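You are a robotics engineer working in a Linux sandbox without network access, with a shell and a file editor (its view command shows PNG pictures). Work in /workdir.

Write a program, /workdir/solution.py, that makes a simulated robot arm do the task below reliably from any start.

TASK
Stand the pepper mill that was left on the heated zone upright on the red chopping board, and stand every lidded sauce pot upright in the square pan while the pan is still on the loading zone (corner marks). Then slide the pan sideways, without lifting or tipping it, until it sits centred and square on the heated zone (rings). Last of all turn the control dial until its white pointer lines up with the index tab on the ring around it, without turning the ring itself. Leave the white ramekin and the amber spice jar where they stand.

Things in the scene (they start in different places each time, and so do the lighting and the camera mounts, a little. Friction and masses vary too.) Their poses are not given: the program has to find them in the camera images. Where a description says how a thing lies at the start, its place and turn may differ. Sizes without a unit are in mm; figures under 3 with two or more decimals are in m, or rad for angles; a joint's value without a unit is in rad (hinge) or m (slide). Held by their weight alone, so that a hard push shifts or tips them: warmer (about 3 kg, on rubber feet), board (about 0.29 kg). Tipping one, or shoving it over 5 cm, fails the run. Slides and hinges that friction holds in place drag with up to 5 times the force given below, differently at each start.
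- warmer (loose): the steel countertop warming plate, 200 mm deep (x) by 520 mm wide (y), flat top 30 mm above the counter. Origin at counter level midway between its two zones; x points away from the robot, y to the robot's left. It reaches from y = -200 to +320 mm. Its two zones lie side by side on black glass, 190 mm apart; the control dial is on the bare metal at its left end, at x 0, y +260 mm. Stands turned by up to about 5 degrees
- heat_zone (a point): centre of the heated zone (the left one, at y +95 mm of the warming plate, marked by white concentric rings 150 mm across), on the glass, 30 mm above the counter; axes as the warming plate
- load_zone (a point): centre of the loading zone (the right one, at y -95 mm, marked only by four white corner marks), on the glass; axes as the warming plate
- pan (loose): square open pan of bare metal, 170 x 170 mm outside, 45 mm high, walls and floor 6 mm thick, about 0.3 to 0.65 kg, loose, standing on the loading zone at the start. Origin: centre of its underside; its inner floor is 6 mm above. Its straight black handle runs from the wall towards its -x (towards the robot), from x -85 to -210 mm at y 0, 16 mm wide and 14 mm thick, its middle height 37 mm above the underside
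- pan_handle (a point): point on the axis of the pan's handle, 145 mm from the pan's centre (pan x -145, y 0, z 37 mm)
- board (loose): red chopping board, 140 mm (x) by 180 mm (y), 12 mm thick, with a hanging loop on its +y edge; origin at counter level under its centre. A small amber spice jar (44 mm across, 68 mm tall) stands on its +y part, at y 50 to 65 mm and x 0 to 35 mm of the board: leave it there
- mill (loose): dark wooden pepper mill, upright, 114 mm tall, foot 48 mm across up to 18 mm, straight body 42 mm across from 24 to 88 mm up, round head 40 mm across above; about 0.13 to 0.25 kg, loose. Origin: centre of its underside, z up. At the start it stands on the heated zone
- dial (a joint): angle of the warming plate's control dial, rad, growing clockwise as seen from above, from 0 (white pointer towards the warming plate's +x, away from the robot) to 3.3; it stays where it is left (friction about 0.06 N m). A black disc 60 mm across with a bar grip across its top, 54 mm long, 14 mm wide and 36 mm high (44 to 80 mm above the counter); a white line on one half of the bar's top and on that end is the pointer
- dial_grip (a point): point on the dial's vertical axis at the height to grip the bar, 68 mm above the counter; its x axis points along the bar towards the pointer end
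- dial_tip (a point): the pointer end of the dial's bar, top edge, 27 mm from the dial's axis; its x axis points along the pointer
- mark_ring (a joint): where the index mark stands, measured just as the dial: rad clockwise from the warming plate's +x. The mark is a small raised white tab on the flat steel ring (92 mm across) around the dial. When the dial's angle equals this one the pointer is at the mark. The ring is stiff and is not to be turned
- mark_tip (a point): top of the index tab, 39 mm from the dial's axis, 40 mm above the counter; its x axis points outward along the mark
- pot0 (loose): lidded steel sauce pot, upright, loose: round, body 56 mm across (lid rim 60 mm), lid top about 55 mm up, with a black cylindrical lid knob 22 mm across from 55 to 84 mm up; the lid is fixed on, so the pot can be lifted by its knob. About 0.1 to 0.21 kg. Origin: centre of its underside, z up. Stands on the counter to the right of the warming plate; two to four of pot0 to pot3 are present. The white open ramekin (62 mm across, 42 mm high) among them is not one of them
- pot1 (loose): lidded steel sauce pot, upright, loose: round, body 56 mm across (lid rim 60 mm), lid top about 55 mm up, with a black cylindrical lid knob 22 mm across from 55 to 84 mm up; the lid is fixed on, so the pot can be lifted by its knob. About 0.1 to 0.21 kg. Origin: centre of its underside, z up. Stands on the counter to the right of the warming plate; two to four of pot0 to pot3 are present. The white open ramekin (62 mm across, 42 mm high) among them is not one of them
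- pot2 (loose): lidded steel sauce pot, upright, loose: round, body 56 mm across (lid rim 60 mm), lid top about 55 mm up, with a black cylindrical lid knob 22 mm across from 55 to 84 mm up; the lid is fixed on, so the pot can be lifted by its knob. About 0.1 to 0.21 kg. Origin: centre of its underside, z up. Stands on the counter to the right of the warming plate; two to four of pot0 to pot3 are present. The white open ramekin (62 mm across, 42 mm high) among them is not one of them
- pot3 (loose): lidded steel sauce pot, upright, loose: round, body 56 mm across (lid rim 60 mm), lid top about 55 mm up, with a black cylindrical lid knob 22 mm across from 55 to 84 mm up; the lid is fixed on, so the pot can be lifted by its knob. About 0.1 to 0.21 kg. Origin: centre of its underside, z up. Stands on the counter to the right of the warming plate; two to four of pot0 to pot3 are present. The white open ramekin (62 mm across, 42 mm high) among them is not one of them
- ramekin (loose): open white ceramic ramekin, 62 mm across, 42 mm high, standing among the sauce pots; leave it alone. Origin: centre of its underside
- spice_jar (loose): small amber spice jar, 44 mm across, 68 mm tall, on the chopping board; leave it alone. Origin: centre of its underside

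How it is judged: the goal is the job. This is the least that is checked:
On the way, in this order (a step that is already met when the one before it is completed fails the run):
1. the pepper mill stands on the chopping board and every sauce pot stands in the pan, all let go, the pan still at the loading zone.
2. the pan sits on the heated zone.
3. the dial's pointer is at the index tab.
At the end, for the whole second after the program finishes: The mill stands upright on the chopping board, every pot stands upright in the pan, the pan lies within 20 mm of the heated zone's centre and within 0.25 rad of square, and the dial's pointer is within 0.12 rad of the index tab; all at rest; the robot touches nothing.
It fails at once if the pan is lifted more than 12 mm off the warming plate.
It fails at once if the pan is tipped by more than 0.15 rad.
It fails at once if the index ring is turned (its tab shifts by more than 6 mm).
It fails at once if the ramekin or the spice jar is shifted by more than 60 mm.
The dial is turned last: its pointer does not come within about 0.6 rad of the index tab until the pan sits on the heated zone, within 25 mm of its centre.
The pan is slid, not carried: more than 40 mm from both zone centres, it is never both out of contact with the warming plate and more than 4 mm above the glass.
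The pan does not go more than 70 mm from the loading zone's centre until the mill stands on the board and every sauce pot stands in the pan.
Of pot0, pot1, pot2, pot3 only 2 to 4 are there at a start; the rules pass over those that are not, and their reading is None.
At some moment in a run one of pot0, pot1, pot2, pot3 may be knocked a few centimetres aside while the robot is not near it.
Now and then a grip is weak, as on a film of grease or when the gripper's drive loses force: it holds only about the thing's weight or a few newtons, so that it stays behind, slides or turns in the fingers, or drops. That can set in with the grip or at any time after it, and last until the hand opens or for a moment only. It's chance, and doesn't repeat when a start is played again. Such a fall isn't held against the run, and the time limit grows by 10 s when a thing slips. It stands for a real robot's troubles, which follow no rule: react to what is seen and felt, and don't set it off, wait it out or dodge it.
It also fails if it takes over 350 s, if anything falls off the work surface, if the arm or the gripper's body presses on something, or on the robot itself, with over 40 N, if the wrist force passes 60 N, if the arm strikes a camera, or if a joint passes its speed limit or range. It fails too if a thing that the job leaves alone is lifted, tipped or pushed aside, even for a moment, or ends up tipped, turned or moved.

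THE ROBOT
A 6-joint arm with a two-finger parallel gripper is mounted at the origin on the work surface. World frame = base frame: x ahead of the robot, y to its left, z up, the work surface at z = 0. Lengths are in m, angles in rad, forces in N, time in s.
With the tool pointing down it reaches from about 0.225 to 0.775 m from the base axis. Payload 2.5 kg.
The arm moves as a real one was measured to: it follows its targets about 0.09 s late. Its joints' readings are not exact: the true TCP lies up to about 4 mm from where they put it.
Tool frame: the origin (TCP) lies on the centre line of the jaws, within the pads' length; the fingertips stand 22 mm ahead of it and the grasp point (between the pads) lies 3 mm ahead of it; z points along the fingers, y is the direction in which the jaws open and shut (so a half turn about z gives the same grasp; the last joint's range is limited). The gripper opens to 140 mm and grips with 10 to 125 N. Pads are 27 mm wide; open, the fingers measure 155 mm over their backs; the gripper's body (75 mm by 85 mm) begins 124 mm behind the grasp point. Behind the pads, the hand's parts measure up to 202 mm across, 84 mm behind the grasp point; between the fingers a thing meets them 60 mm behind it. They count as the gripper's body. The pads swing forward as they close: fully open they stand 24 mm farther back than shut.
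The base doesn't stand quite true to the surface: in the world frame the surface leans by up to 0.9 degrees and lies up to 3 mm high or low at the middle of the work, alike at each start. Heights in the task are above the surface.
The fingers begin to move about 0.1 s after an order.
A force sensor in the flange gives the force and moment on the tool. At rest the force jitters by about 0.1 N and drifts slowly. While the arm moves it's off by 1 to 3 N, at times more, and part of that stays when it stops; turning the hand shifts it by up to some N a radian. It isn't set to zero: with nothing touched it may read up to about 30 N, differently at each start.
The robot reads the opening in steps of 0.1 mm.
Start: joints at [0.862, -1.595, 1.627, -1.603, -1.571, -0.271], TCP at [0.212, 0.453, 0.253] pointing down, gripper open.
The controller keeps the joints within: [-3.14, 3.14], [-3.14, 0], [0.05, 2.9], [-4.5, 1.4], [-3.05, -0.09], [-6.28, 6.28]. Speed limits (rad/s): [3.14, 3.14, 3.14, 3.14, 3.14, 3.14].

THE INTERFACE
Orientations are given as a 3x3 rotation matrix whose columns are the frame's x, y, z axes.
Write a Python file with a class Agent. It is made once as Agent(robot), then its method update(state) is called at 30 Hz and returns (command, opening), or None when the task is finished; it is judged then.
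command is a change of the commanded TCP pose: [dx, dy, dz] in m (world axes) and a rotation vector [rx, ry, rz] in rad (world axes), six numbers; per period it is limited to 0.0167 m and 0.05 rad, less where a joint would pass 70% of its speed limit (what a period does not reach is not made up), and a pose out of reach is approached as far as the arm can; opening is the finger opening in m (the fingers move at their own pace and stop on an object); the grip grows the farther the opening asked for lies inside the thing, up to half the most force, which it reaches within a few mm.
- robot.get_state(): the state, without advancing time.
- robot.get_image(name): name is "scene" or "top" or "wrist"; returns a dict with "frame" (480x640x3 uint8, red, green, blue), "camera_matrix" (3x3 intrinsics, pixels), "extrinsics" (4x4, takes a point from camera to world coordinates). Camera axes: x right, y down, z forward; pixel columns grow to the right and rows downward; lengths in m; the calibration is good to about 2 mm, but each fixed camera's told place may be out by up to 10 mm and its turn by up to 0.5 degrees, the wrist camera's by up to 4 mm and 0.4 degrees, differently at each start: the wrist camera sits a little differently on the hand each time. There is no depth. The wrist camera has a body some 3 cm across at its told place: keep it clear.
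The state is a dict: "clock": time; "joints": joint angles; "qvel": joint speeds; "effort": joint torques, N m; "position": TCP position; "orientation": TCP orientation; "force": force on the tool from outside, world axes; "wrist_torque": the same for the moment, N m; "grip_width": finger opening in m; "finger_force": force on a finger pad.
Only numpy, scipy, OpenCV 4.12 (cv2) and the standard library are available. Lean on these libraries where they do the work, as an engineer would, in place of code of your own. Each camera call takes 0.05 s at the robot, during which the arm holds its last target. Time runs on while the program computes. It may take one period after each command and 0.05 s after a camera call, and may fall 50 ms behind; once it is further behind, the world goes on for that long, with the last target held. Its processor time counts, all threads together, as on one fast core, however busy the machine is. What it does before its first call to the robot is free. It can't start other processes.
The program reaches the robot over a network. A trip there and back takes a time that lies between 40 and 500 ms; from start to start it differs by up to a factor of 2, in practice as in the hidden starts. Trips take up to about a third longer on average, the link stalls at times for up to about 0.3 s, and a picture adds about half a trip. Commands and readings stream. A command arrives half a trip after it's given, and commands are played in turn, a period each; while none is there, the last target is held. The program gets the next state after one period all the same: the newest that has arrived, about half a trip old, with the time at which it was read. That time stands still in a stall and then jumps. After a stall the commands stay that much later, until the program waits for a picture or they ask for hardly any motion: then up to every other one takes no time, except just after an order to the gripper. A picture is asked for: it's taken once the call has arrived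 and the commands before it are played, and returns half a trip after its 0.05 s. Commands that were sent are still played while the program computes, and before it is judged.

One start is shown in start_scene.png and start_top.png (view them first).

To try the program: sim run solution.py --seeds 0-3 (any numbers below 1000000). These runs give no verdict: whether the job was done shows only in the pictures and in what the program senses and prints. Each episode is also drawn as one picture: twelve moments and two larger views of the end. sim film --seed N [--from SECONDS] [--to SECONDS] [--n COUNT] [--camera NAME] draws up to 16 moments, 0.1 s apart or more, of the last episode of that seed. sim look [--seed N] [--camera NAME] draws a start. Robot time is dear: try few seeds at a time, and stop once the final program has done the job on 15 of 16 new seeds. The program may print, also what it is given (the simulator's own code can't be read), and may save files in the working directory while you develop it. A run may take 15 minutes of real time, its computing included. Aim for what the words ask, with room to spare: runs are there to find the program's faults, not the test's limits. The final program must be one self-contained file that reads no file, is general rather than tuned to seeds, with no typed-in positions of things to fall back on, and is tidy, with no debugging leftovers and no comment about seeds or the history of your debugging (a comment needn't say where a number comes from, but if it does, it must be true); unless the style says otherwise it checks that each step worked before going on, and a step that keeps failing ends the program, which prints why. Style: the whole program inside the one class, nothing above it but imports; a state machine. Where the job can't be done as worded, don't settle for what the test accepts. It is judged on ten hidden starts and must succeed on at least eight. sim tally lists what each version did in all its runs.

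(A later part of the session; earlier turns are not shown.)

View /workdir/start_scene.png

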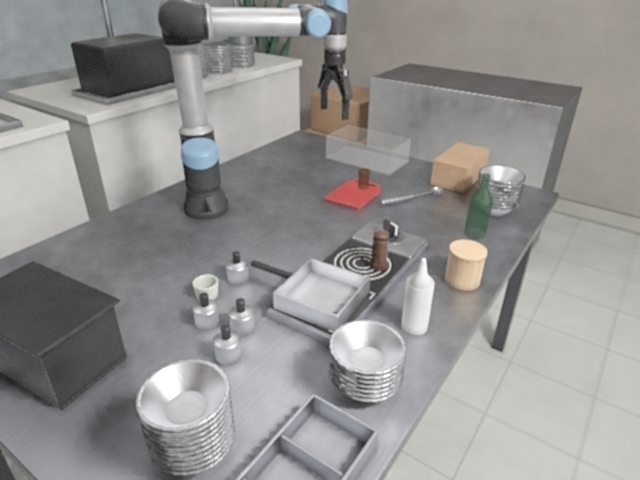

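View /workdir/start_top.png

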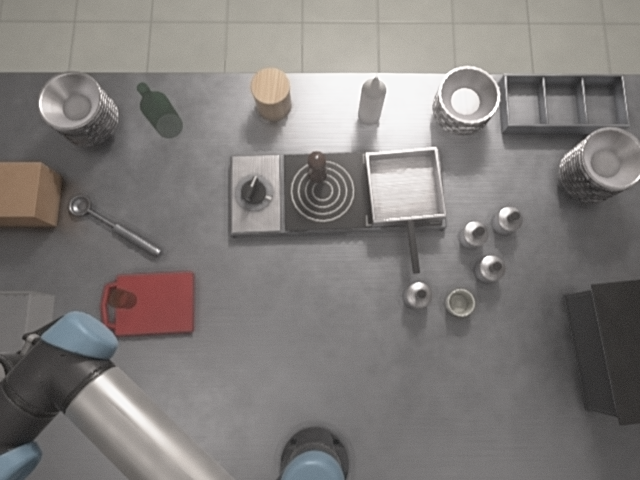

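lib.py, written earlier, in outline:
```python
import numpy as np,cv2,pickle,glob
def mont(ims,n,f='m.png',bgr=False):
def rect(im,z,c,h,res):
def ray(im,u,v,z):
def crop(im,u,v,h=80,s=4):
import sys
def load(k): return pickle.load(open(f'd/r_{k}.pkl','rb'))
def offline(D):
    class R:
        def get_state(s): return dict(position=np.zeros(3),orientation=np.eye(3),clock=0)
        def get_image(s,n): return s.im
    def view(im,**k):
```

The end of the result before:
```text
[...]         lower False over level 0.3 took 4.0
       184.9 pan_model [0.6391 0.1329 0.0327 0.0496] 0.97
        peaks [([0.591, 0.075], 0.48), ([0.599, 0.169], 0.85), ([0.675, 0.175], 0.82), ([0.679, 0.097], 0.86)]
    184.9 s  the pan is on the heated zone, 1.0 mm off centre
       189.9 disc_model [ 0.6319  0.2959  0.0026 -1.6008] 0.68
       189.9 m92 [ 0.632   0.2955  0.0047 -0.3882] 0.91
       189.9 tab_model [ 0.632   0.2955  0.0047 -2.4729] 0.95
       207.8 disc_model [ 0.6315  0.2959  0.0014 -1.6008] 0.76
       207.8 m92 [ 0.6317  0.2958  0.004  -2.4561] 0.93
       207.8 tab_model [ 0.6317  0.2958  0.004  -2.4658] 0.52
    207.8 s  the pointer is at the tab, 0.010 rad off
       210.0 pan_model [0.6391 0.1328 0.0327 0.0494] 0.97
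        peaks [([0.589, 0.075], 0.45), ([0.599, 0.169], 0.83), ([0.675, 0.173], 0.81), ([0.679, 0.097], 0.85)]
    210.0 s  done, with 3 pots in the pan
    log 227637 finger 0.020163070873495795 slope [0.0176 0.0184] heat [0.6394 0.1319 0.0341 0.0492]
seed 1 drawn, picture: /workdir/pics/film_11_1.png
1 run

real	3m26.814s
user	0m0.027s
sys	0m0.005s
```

```bash
cd /workdir; python3 -c "
from lib import *
D=load(227637);a,view=offline(D)
L=[i for i in D['log'] if i['name']=='wrist']
print([round(i['t'],1) for i in L])
def c(i,u=320,v=250,h=110): return cv2.resize(drawn(a,view,i)[v-h:v+h,u-h:u+h],(640,640),interpolation=cv2.INTER_CUBIC)
g=lambda t:min(L,key=lambda i:abs(i['t']-t))
mont([c(g(t),335,v) for t,v in ((61.6,250),(64.9,270),(76.8,270),(79,270),(100.7,270),(102.9,270))],3)
mont([drawn(a,view,g(t)) for t in (141.5,184.9,186.5,189.9,204,207.8)],3,'m2.png')
T=D['trace']
for t0,t1 in ((64,67.5),(77,80)):
  print(T[(T[:,0]>t0)&(T[:,0]<t1)][::3][:,[0,3,4,5,6,7,8]])
print(T[(T[:,0]>156)&(T[:,0]<203)][::15][:,[0,1,2,3,4,5,6,7,8]].round(3))
"
```

View /workdir/m.png

View /workdir/m2.png

```text
[4.7, 8.1, 9.9, 11.9, 15.3, 19.5, 20.9, 24.1, 25.4, 28.2, 29.3, 40.8, 52.9, 55.8, 58.2, 60.3, 61.6, 64.9, 69.6, 72.1, 73.4, 76.8, 79.0, 93.0, 96.0, 97.4, 100.7, 102.9, 116.2, 119.9, 121.2, 124.4, 126.7, 141.5, 144.3, 146.7, 149.7, 168.9, 184.9, 187.0, 188.3, 189.9, 204.8, 206.2, 207.8, 210.0]
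[[64.0167  0.0809 -2.15   -4.7934 -2.1172  0.05    0.    ]
 [64.125   0.0769 -2.458  -4.8385 -1.524   0.05    0.    ]
 [64.225   0.0761 -2.399  -5.457  -1.387   0.05    0.    ]
 [64.3083  0.0762 -2.5485 -5.4235 -1.2724  0.05    0.    ]
 [64.4167  0.0762 -2.452  -5.3139 -1.2007  0.05    0.    ]
 [64.4917  0.0762 -2.5883 -5.2414 -1.3228  0.05    0.    ]
 [64.5917  0.0762 -2.5653 -5.3576 -1.317   0.0339  0.    ]
 [64.725   0.0766 -2.6163 -5.082   2.9072  0.0186 61.6921]
 [64.825   0.0766 -2.5514 -5.0824  2.6982  0.0186 61.6917]
 [65.3083  0.0762 -2.4543 -5.0042 -0.8649  0.0215  5.6136]
 [65.4167  0.0763 -2.3365 -5.0983 -1.1782  0.0215  5.615 ]
 [65.5083  0.0762 -2.2282 -5.0957 -0.9319  0.0215  5.615 ]
 [65.6     0.0763 -2.3564 -4.6887 -2.2341  0.0215  5.4918]
 [65.6917  0.0768 -2.4583 -4.3454 -2.5539  0.0215  5.4183]
 [65.8167  0.0801 -2.9847 -5.0131 -2.6754  0.0215  4.999 ]
 [65.9167  0.0851 -2.4478 -5.7419 -3.2143  0.0215  4.3636]
 [65.9833  0.0894 -2.3452 -5.957  -2.9867  0.0215  4.3562]
 [66.1083  0.0991 -2.9089 -5.8357 -2.7131  0.021   5.4586]
 [66.2083  0.108  -2.7356 -4.7896 -2.7719  0.0121  0.    ]
 [66.3083  0.1175 -2.6094 -5.0872 -1.9927  0.012   0.    ]
 [66.4083  0.1273 -2.6118 -5.2588 -2.35    0.012   0.    ]
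 [66.5083  0.1367 -2.4606 -5.3422 -0.2453  0.012   0.    ]
 [66.6083  0.1399 -2.492  -4.7304 -1.8138  0.012   0.    ]
 [66.7     0.14   -2.4409 -4.7287 -2.4615  0.012   0.    ]
 [66.8     0.1399 -2.5489 -4.6758 -2.3319  0.012   0.    ]
 [66.9     0.1399 -2.4486 -4.6912 -2.2705  0.012   0.    ]
 [67.0167  0.1399 -2.3868 -4.9346 -2.4693  0.0144  0.    ]
 [67.0917  0.1399 -2.4572 -4.6813 -2.2304  0.0323  0.    ]
 [67.2167  0.1399 -2.3134 -4.7453 -2.2564  0.044   0.    ]
 [67.3083  0.1399 -2.6431 -4.6993 -2.3558  0.044   0.    ]
 [67.4167  0.1399 -2.5726 -4.7647 -2.1566  0.044   0.    ]]
[[77.1917  0.0766 -2.7428 -5.0954  2.3336  0.0186 61.6929]
 [77.3     0.0766 -2.8074 -5.2291  2.2948  0.0186 61.6929]
 [77.4167  0.0766 -2.8371 -5.2424  2.2285  0.0186 61.6936]
 [77.5167  0.0767 -2.524  -4.9644 -0.7469  0.0186 61.3986]
 [77.625   0.078  -2.6398 -5.3936 -3.9201  0.0186 61.1092]
 [77.7083  0.081  -3.136  -5.5211 -4.3018  0.0186 61.1108]
 [77.8333  0.0862 -2.6285 -4.5946 -5.1593  0.0186 61.1105]
 [77.925   0.0923 -2.6798 -4.7698 -4.3252  0.0186 61.111 ]
 [78.0333  0.1011 -2.9159 -5.725  -3.997   0.0186 61.1125]
 [78.1083  0.1078 -3.4835 -4.9985 -4.4232  0.0186 61.1135]
 [78.225   0.1189 -2.3694 -5.0795 -4.809   0.0186 61.1149]
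 [78.3333  0.1295 -2.9675 -4.5821 -4.4131  0.0186 61.1154]
 [78.4167  0.1376 -3.1042 -5.0432 -3.3134  0.0186 61.1164]
 [78.475   0.1431 -2.0998 -5.2529 -3.4637  0.0186 61.117 ]
 [78.625   0.1559 -1.7121 -4.6363 -3.7565  0.0186 61.1181]
 [78.725   0.1631 -2.8685 -4.9955 -3.8481  0.0186 61.119 ]
 [78.8167  0.1684 -2.4599 -5.1222 -4.1515  0.0186 61.1205]
 [78.9167  0.1724 -2.7471 -5.1252 -3.4624  0.0186 61.1213]
 [79.0167  0.1742 -2.0611 -4.9532 -3.8339  0.0186 61.1215]
 [79.5833  0.1743 -1.9945 -4.9255 -4.2591  0.0186 61.1188]
 [79.65    0.1743 -2.0247 -4.8311 -4.2825  0.0186 61.1188]
 [79.775   0.1743 -2.0434 -4.9086 -4.3521  0.0186 61.1175]
 [79.8833  0.1743 -2.377  -5.236  -3.9393  0.0186 61.1174]
 [79.9833  0.1743 -2.8899 -5.6917 -3.9272  0.0186 61.119 ]]
[[156.033   0.656  -0.166   0.077   1.68   -3.362  -1.324   0.09    0.   ]
 [156.525   0.656  -0.166   0.073   1.842  -3.393  -1.25    0.09    0.   ]
 [157.025   0.656  -0.166   0.068   1.784  -3.255  -1.547   0.09    0.   ]
 [157.533   0.656  -0.166   0.064   1.887  -3.357  -1.174   0.09    0.   ]
 [158.042   0.656  -0.166   0.059   1.588  -3.591  -1.916   0.09    0.   ]
 [158.35    0.656  -0.166   0.059   1.69   -3.65   -2.071   0.09    0.   ]
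 [159.042   0.656  -0.163   0.059   2.082  -4.166  -1.919   0.09    0.   ]
 [159.525   0.655  -0.154   0.059   2.069  -5.764  -2.348   0.09    0.892]
 [160.042   0.654  -0.139   0.059   1.979  -5.894  -3.346   0.09    0.846]
 [160.508   0.653  -0.123   0.06    2.646  -5.265  -3.629   0.09    0.794]
 [161.042   0.652  -0.103   0.06    2.327  -5.457  -3.674   0.09    0.768]
 [161.533   0.651  -0.083   0.06    1.819  -5.264  -3.549   0.09    0.769]
 [162.017   0.65   -0.065   0.061   1.442  -4.807  -3.655   0.09    0.76 ]
 [162.533   0.649  -0.046   0.061   2.358  -5.566  -3.477   0.09    0.756]
 [163.025   0.648  -0.032   0.061   1.985  -5.179  -3.624   0.09    0.758]
 [163.533   0.647  -0.022   0.061   1.492  -4.723  -3.407   0.09    0.749]
 [163.992   0.647  -0.017   0.061   1.708  -5.124  -3.339   0.09    0.751]
 [164.525   0.647  -0.021   0.062   1.29   -3.302  -1.872   0.09    0.   ]
 [165.033   0.647  -0.022   0.066   1.969  -2.853  -2.382   0.09    0.   ]
 [165.508   0.647  -0.022   0.142   2.711  -3.817  -0.062   0.09    0.   ]
 [166.042   0.647  -0.022   0.18    1.771  -3.121  -2.374   0.09    0.   ]
 [166.533   0.645  -0.019   0.181   2.027  -3.833  -2.179   0.14    0.   ]
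 [167.025   0.63   -0.001   0.188   1.544  -4.58   -1.159   0.14    0.   ]
 [167.542   0.608   0.028   0.2     0.99   -4.816  -2.352   0.14    0.   ]
 [168.042   0.586   0.057   0.211  -0.188  -5.969  -2.38    0.14    0.   ]
 [168.5     0.572   0.076   0.218  -2.544  -5.331  -1.589   0.14    0.   ]
 [169.642   0.567   0.082   0.22   -2.043  -5.321  -2.025   0.14    0.   ]
 [170.142   0.569   0.079   0.219  -2.716  -4.437  -1.841   0.09    0.   ]
 [170.642   0.583   0.06    0.212  -2.167  -4.434  -2.104   0.09    0.   ]
 [171.117   0.603   0.034   0.202  -0.468  -4.513  -1.582   0.09    0.   ]
 [171.642   0.627   0.003   0.19    0.59   -4.726  -1.226   0.09    0.   ]
 [172.133   0.643  -0.018   0.182   1.793  -3.31   -0.717   0.09    0.   ]
 [172.642   0.647  -0.023   0.18    1.457  -2.677  -1.647   0.09    0.   ]
 [173.125   0.647  -0.023   0.133   1.25   -3.285  -2.232   0.09    0.   ]
 [173.642   0.647  -0.023   0.091   1.877  -3.326  -1.232   0.09    0.   ]
 [174.133   0.647  -0.023   0.089   1.875  -3.706  -1.474   0.09    0.   ]
 [174.633   0.647  -0.023   0.085   1.55   -3.074  -1.862   0.09    0.   ]
 [175.117   0.647  -0.023   0.081   1.637  -3.313  -1.651   0.09    0.   ]
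 [175.633   0.647  -0.023   0.077   2.038  -2.791  -1.702   0.09    0.   ]
 [176.142   0.647  -0.023   0.073   1.699  -3.159  -1.75    0.09    0.   ]
 [176.633   0.647  -0.023   0.069   1.872  -3.649  -1.012   0.09    0.   ]
 [177.092   0.647  -0.023   0.064   2.061  -3.671  -1.544   0.09    0.   ]
 [177.625   0.647  -0.023   0.061   1.751  -3.131  -1.969   0.09    0.   ]
 [178.108   0.647  -0.021   0.062   1.431  -3.725  -2.346   0.09    0.   ]
 [178.642   0.646  -0.008   0.062   1.424  -6.098  -2.651   0.09    0.885]
 [179.117   0.645   0.01    0.062   1.938  -5.378  -2.652   0.09    0.801]
 [179.6     0.644   0.026   0.062   2.029  -5.08   -3.705   0.09    0.754]
 [180.142   0.644   0.033   0.062   1.841  -5.467  -3.514   0.09    0.765]
 [180.642   0.645   0.028   0.063   1.534  -3.312  -1.698   0.09    0.   ]
 [181.083   0.644   0.028   0.072   1.983  -3.366  -3.644   0.09    0.   ]
 [181.617   0.645   0.028   0.163   2.19   -3.359  -2.121   0.09    0.   ]
 [182.142   0.645   0.028   0.18    1.876  -3.238  -2.359   0.09    0.   ]
 [182.633   0.639   0.034   0.183   2.09   -3.869  -1.992   0.14    0.   ]
 [183.092   0.624   0.054   0.191   1.168  -5.013  -2.318   0.14    0.   ]
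 [183.583   0.602   0.083   0.202   0.209  -5.502  -1.339   0.14    0.   ]
 [184.142   0.578   0.114   0.215  -1.27   -5.417  -1.77    0.14    0.   ]
 [184.583   0.566   0.129   0.221  -2.385  -4.737  -1.897   0.14    0.   ]
 [185.783   0.564   0.132   0.222  -2.039  -4.905  -2.083   0.14    0.   ]
 [186.283   0.562   0.184   0.21   -2.353  -4.952  -1.265   0.14    0.   ]
 [186.783   0.557   0.287   0.185  -3.298  -4.626  -2.104   0.14    0.   ]
 [187.683   0.556   0.297   0.183  -2.783  -4.415  -1.509   0.14    0.   ]
 [188.175   0.607   0.241   0.183  -0.98   -6.325  -2.105   0.14    0.   ]
 [189.108   0.611   0.238   0.183  -2.804  -6.103  -2.098   0.14    0.   ]
 [189.608   0.611   0.327   0.183  -2.383  -3.745  -1.844   0.14    0.   ]
 [190.575   0.611   0.357   0.183  -1.864  -5.242  -2.026   0.14    0.   ]
 [191.1     0.62    0.332   0.182  -2.545  -3.997  -2.046   0.068   0.   ]
 [191.583   0.632   0.295   0.18   -3.551  -3.91   -1.703   0.04    0.   ]
 [192.125   0.632   0.296   0.169  -3.649  -3.589  -1.463   0.04    0.   ]
 [192.625   0.632   0.296   0.115  -3.666  -3.347  -1.826   0.04    0.   ]
 [193.125   0.632   0.296   0.079  -3.204  -3.607  -0.881   0.04    0.   ]
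 [193.633   0.632   0.295   0.079  -6.656  -8.16    2.286   0.013  31.877]
 [194.125   0.632   0.295   0.079  -6.776  -7.875   2.463   0.013  32.002]
 [194.617   0.632   0.295   0.079  -6.624  -7.918   2.09    0.013  31.985]
 [195.133   0.632   0.295   0.079  -6.551  -7.261   2.116   0.013  32.019]
 [195.608   0.632   0.295   0.079  -6.321  -5.556   1.563   0.013  32.119]
 [196.125   0.632   0.295   0.079  -5.696  -4.711   1.26    0.013  32.25 ]
 [196.625   0.632   0.295   0.079  -5.14   -3.264   1.265   0.013  32.264]
 [197.133   0.632   0.295   0.079  -3.156  -1.873   0.679   0.013  32.149]
 [197.633   0.632   0.295   0.079  -1.065  -1.218   0.3     0.013  32.012]
 [198.108   0.632   0.295   0.079  -1.005  -1.108   0.048   0.013  31.932]
 [198.625   0.632   0.295   0.079  -0.443  -1.447  -0.287   0.013  31.902]
 [199.125   0.632   0.296   0.079  -1.259   1.081  -1.824   0.037   0.   ]
 [199.617   0.632   0.295   0.083  -1.862   1.381  -3.184   0.04    0.   ]
 [200.133   0.632   0.296   0.168  -2.194   1.796  -1.026   0.04    0.   ]
 [200.442   0.632   0.296   0.18   -1.627   1.207  -2.388   0.04    0.   ]
 [201.108   0.631   0.296   0.18   -1.564   1.277  -1.555   0.1     0.   ]
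 [201.625   0.625   0.296   0.18   -2.299   0.54   -2.184   0.14    0.   ]
 [202.125   0.614   0.296   0.181  -2.653   0.369  -1.69    0.14    0.   ]
 [202.633   0.6     0.296   0.182  -3.375  -1.239  -1.583   0.14    0.   ]]
```

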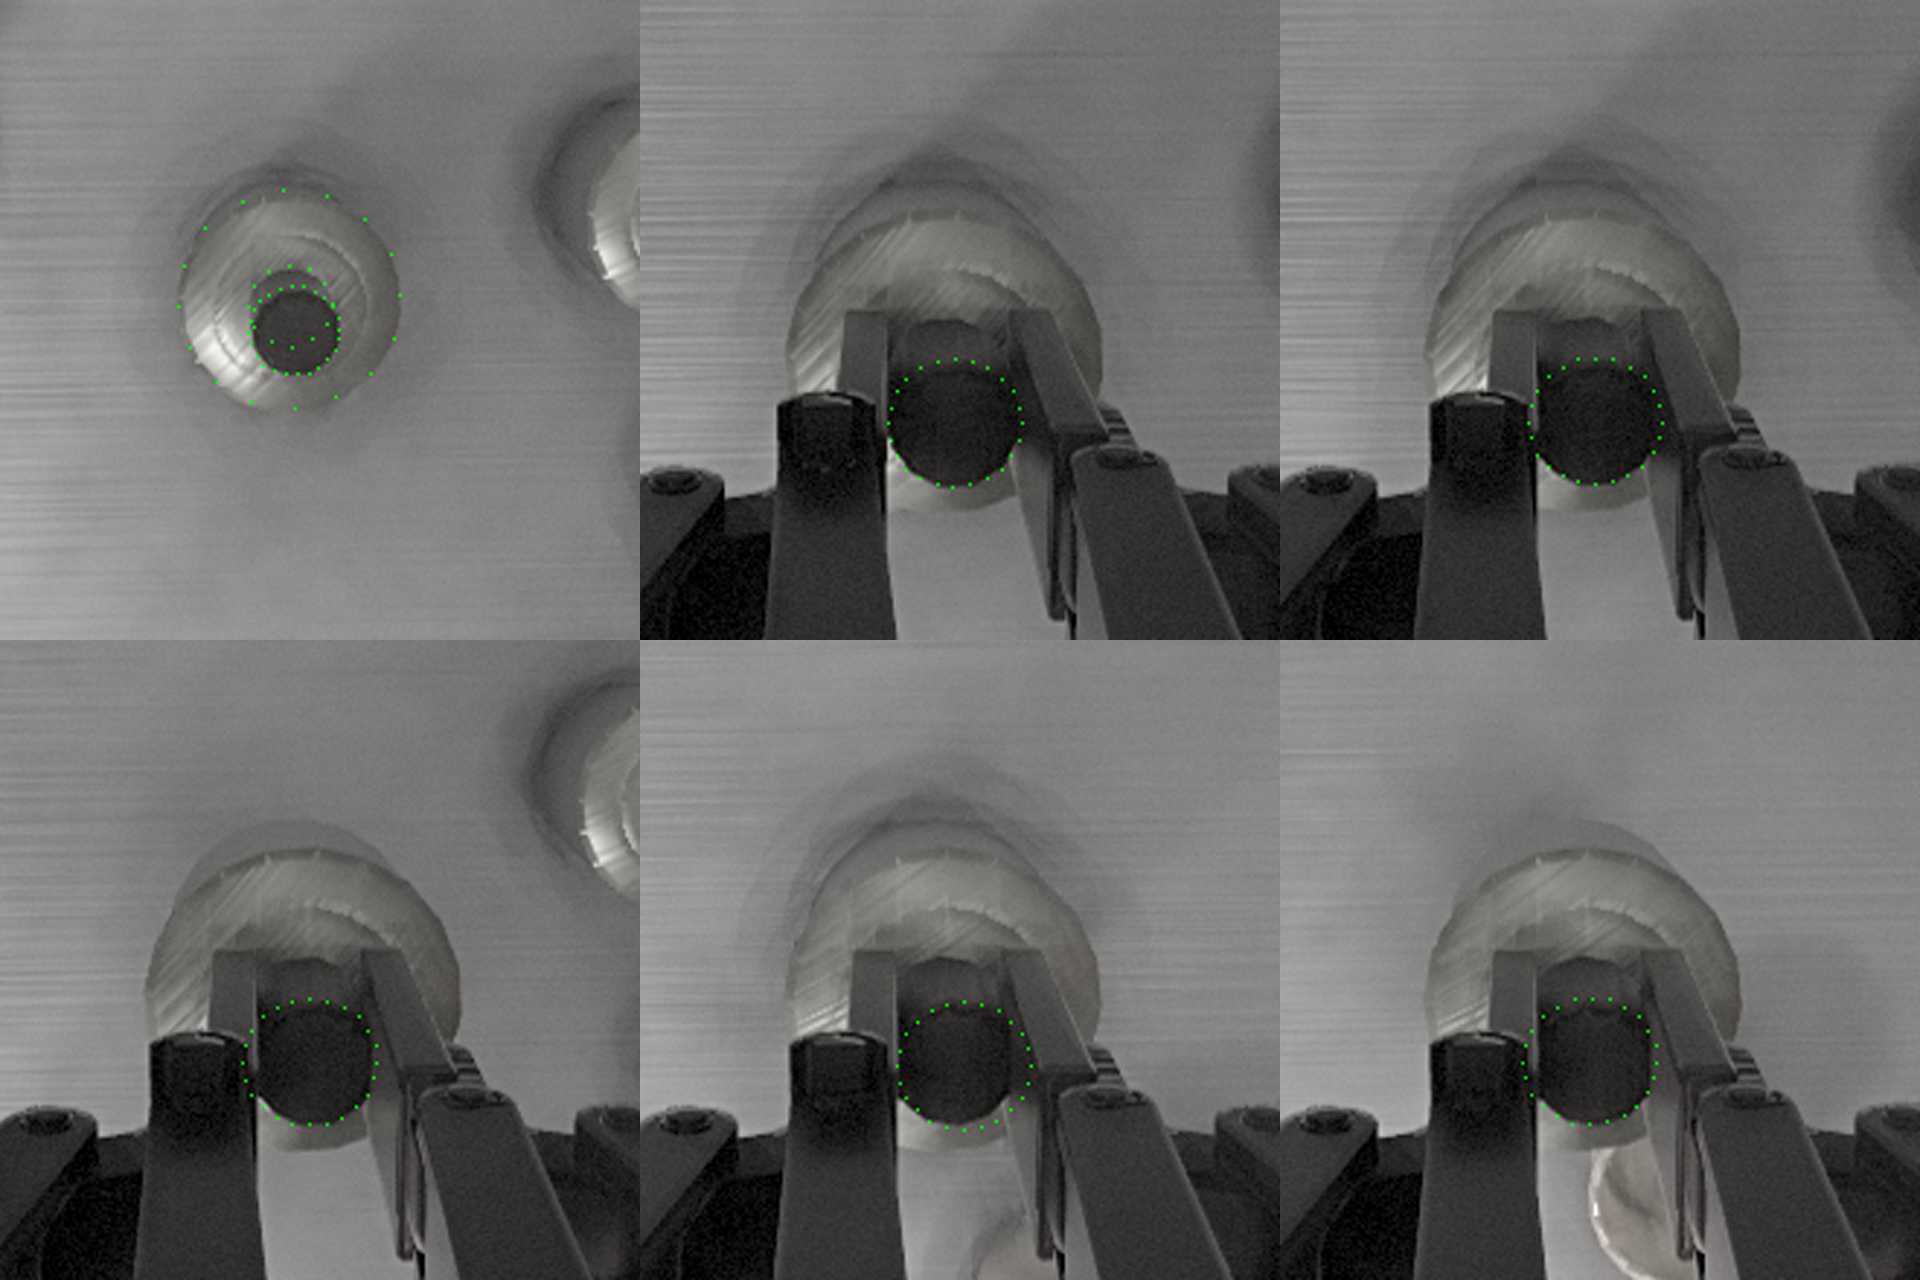

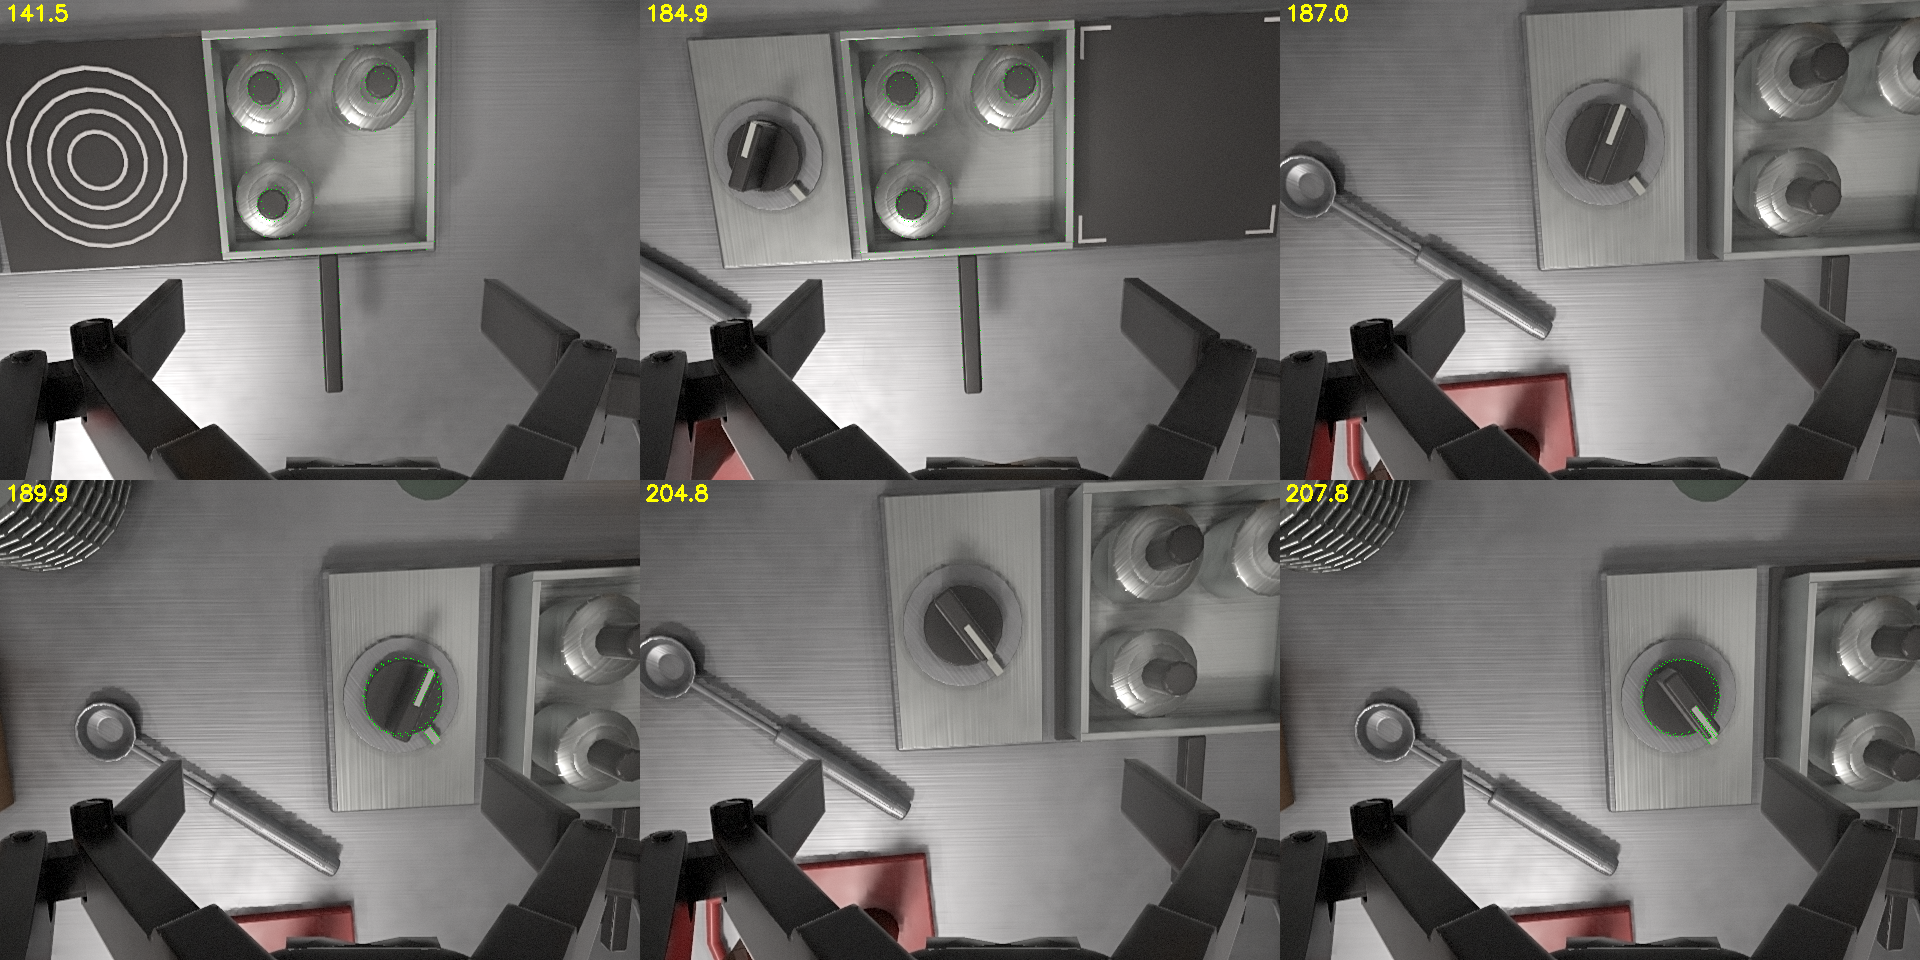

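```bash
cd /workdir; cat > t4.py <<'E'
from lib import *
D=load(227637);a,view=offline(D)
L=[i for i in D['log'] if i['name']=='wrist']
g=lambda t:min(L,key=lambda i:abs(i['t']-t))
for ts,p in (((72.1,73.4),None),((96,97.4),None),((119.9,121.2),None),((141.5,),[0.611,-0.024,.037,0]),((141.5,),[0.691,-0.096,.037,0])):
    V=[view(g(t)) for t in ts]
    if p is not None: continue
    p=g(ts[1])['fits'][0][2]; print('old',p)
    for r in (.0104,.0107,.011):
        q,s=a.find(V,a.circle(r,.084,-1,48),p,(.003,.003,.008,0),.001); print(r,q,s)
    q,s=a.find(V,a.circle(.0107,.084,-1,48),p,(.003,.003,.008,0),.001)
    for r in (.028,.029,.0295,.030): print(r,[round(a.score(V,a.circle(r,z,0,48),q,.0007)[0],2) for z in np.arange(.036,.056,.002)])
    print([round(a.score(V,a.circle(.0107,z,-1,48,1),q,.0007)[0],2) for z in np.arange(.044,.066,.002)])
E
python3 t4.py | sed 's/np.float[0-9]*//g'
```

```text
old [ 0.5395 -0.2698 -0.0077  0.    ]
0.0104 [ 0.54   -0.2697 -0.0037  0.    ] 0.9892827037608726
0.0107 [ 0.5398 -0.2697 -0.0052  0.    ] 0.9909696972652196
0.011 [ 0.5396 -0.2698 -0.008   0.    ] 0.9848737491867164
0.028 [(0.25), (0.26), (0.27), (0.29), (0.3), (0.33), (0.34), (0.35), (0.38), (0.44), (0.49)]
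0.029 [(0.32), (0.32), (0.31), (0.31), (0.32), (0.34), (0.37), (0.41), (0.45), (0.46), (0.45)]
0.0295 [(0.32), (0.32), (0.32), (0.33), (0.35), (0.38), (0.43), (0.46), (0.47), (0.45), (0.39)]
0.03 [(0.3), (0.31), (0.34), (0.37), (0.42), (0.46), (0.49), (0.5), (0.46), (0.39), (0.33)]
[(0.29), (0.32), (0.35), (0.41), (0.47), (0.51), (0.52), (0.52), (0.5), (0.46), (0.39), (0.31)]
old [ 0.5625 -0.3744 -0.0086  0.0492]
0.0104 [ 0.5629 -0.3742 -0.0054  0.0492] 0.9884166570407645
0.0107 [ 0.5627 -0.3742 -0.0068  0.0492] 0.9902648661377014
0.011 [ 0.5625 -0.3743 -0.0093  0.0492] 0.9837305539268311
0.028 [(0.22), (0.24), (0.25), (0.27), (0.29), (0.31), (0.32), (0.32), (0.35), (0.41), (0.47)]
0.029 [(0.29), (0.29), (0.29), (0.3), (0.31), (0.34), (0.36), (0.42), (0.47), (0.49), (0.48)]
0.0295 [(0.29), (0.31), (0.33), (0.35), (0.36), (0.39), (0.43), (0.47), (0.47), (0.45), (0.41)]
0.03 [(0.31), (0.33), (0.35), (0.38), (0.41), (0.45), (0.48), (0.48), (0.44), (0.38), (0.31)]
[(0.29), (0.32), (0.36), (0.42), (0.46), (0.49), (0.49), (0.49), (0.47), (0.44), (0.37), (0.29)]
old [ 0.3181 -0.3182 -0.0104  0.0492]
0.0104 [ 0.3188 -0.3179 -0.005   0.0492] 0.9909602377528687
0.0107 [ 0.3185 -0.3179 -0.0068  0.0492] 0.9911842420648417
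0.011 [ 0.3181 -0.3181 -0.0101  0.0492] 0.9813977264639338
0.028 [(0.25), (0.26), (0.28), (0.3), (0.34), (0.36), (0.38), (0.39), (0.42), (0.48), (0.54)]
0.029 [(0.32), (0.33), (0.33), (0.34), (0.35), (0.37), (0.41), (0.46), (0.51), (0.52), (0.48)]
0.0295 [(0.34), (0.34), (0.35), (0.36), (0.38), (0.42), (0.44), (0.44), (0.42), (0.4), (0.38)]
0.03 [(0.35), (0.36), (0.37), (0.38), (0.4), (0.43), (0.46), (0.45), (0.44), (0.39), (0.33)]
[(0.25), (0.27), (0.3), (0.34), (0.39), (0.43), (0.44), (0.45), (0.43), (0.4), (0.33), (0.23)]
```

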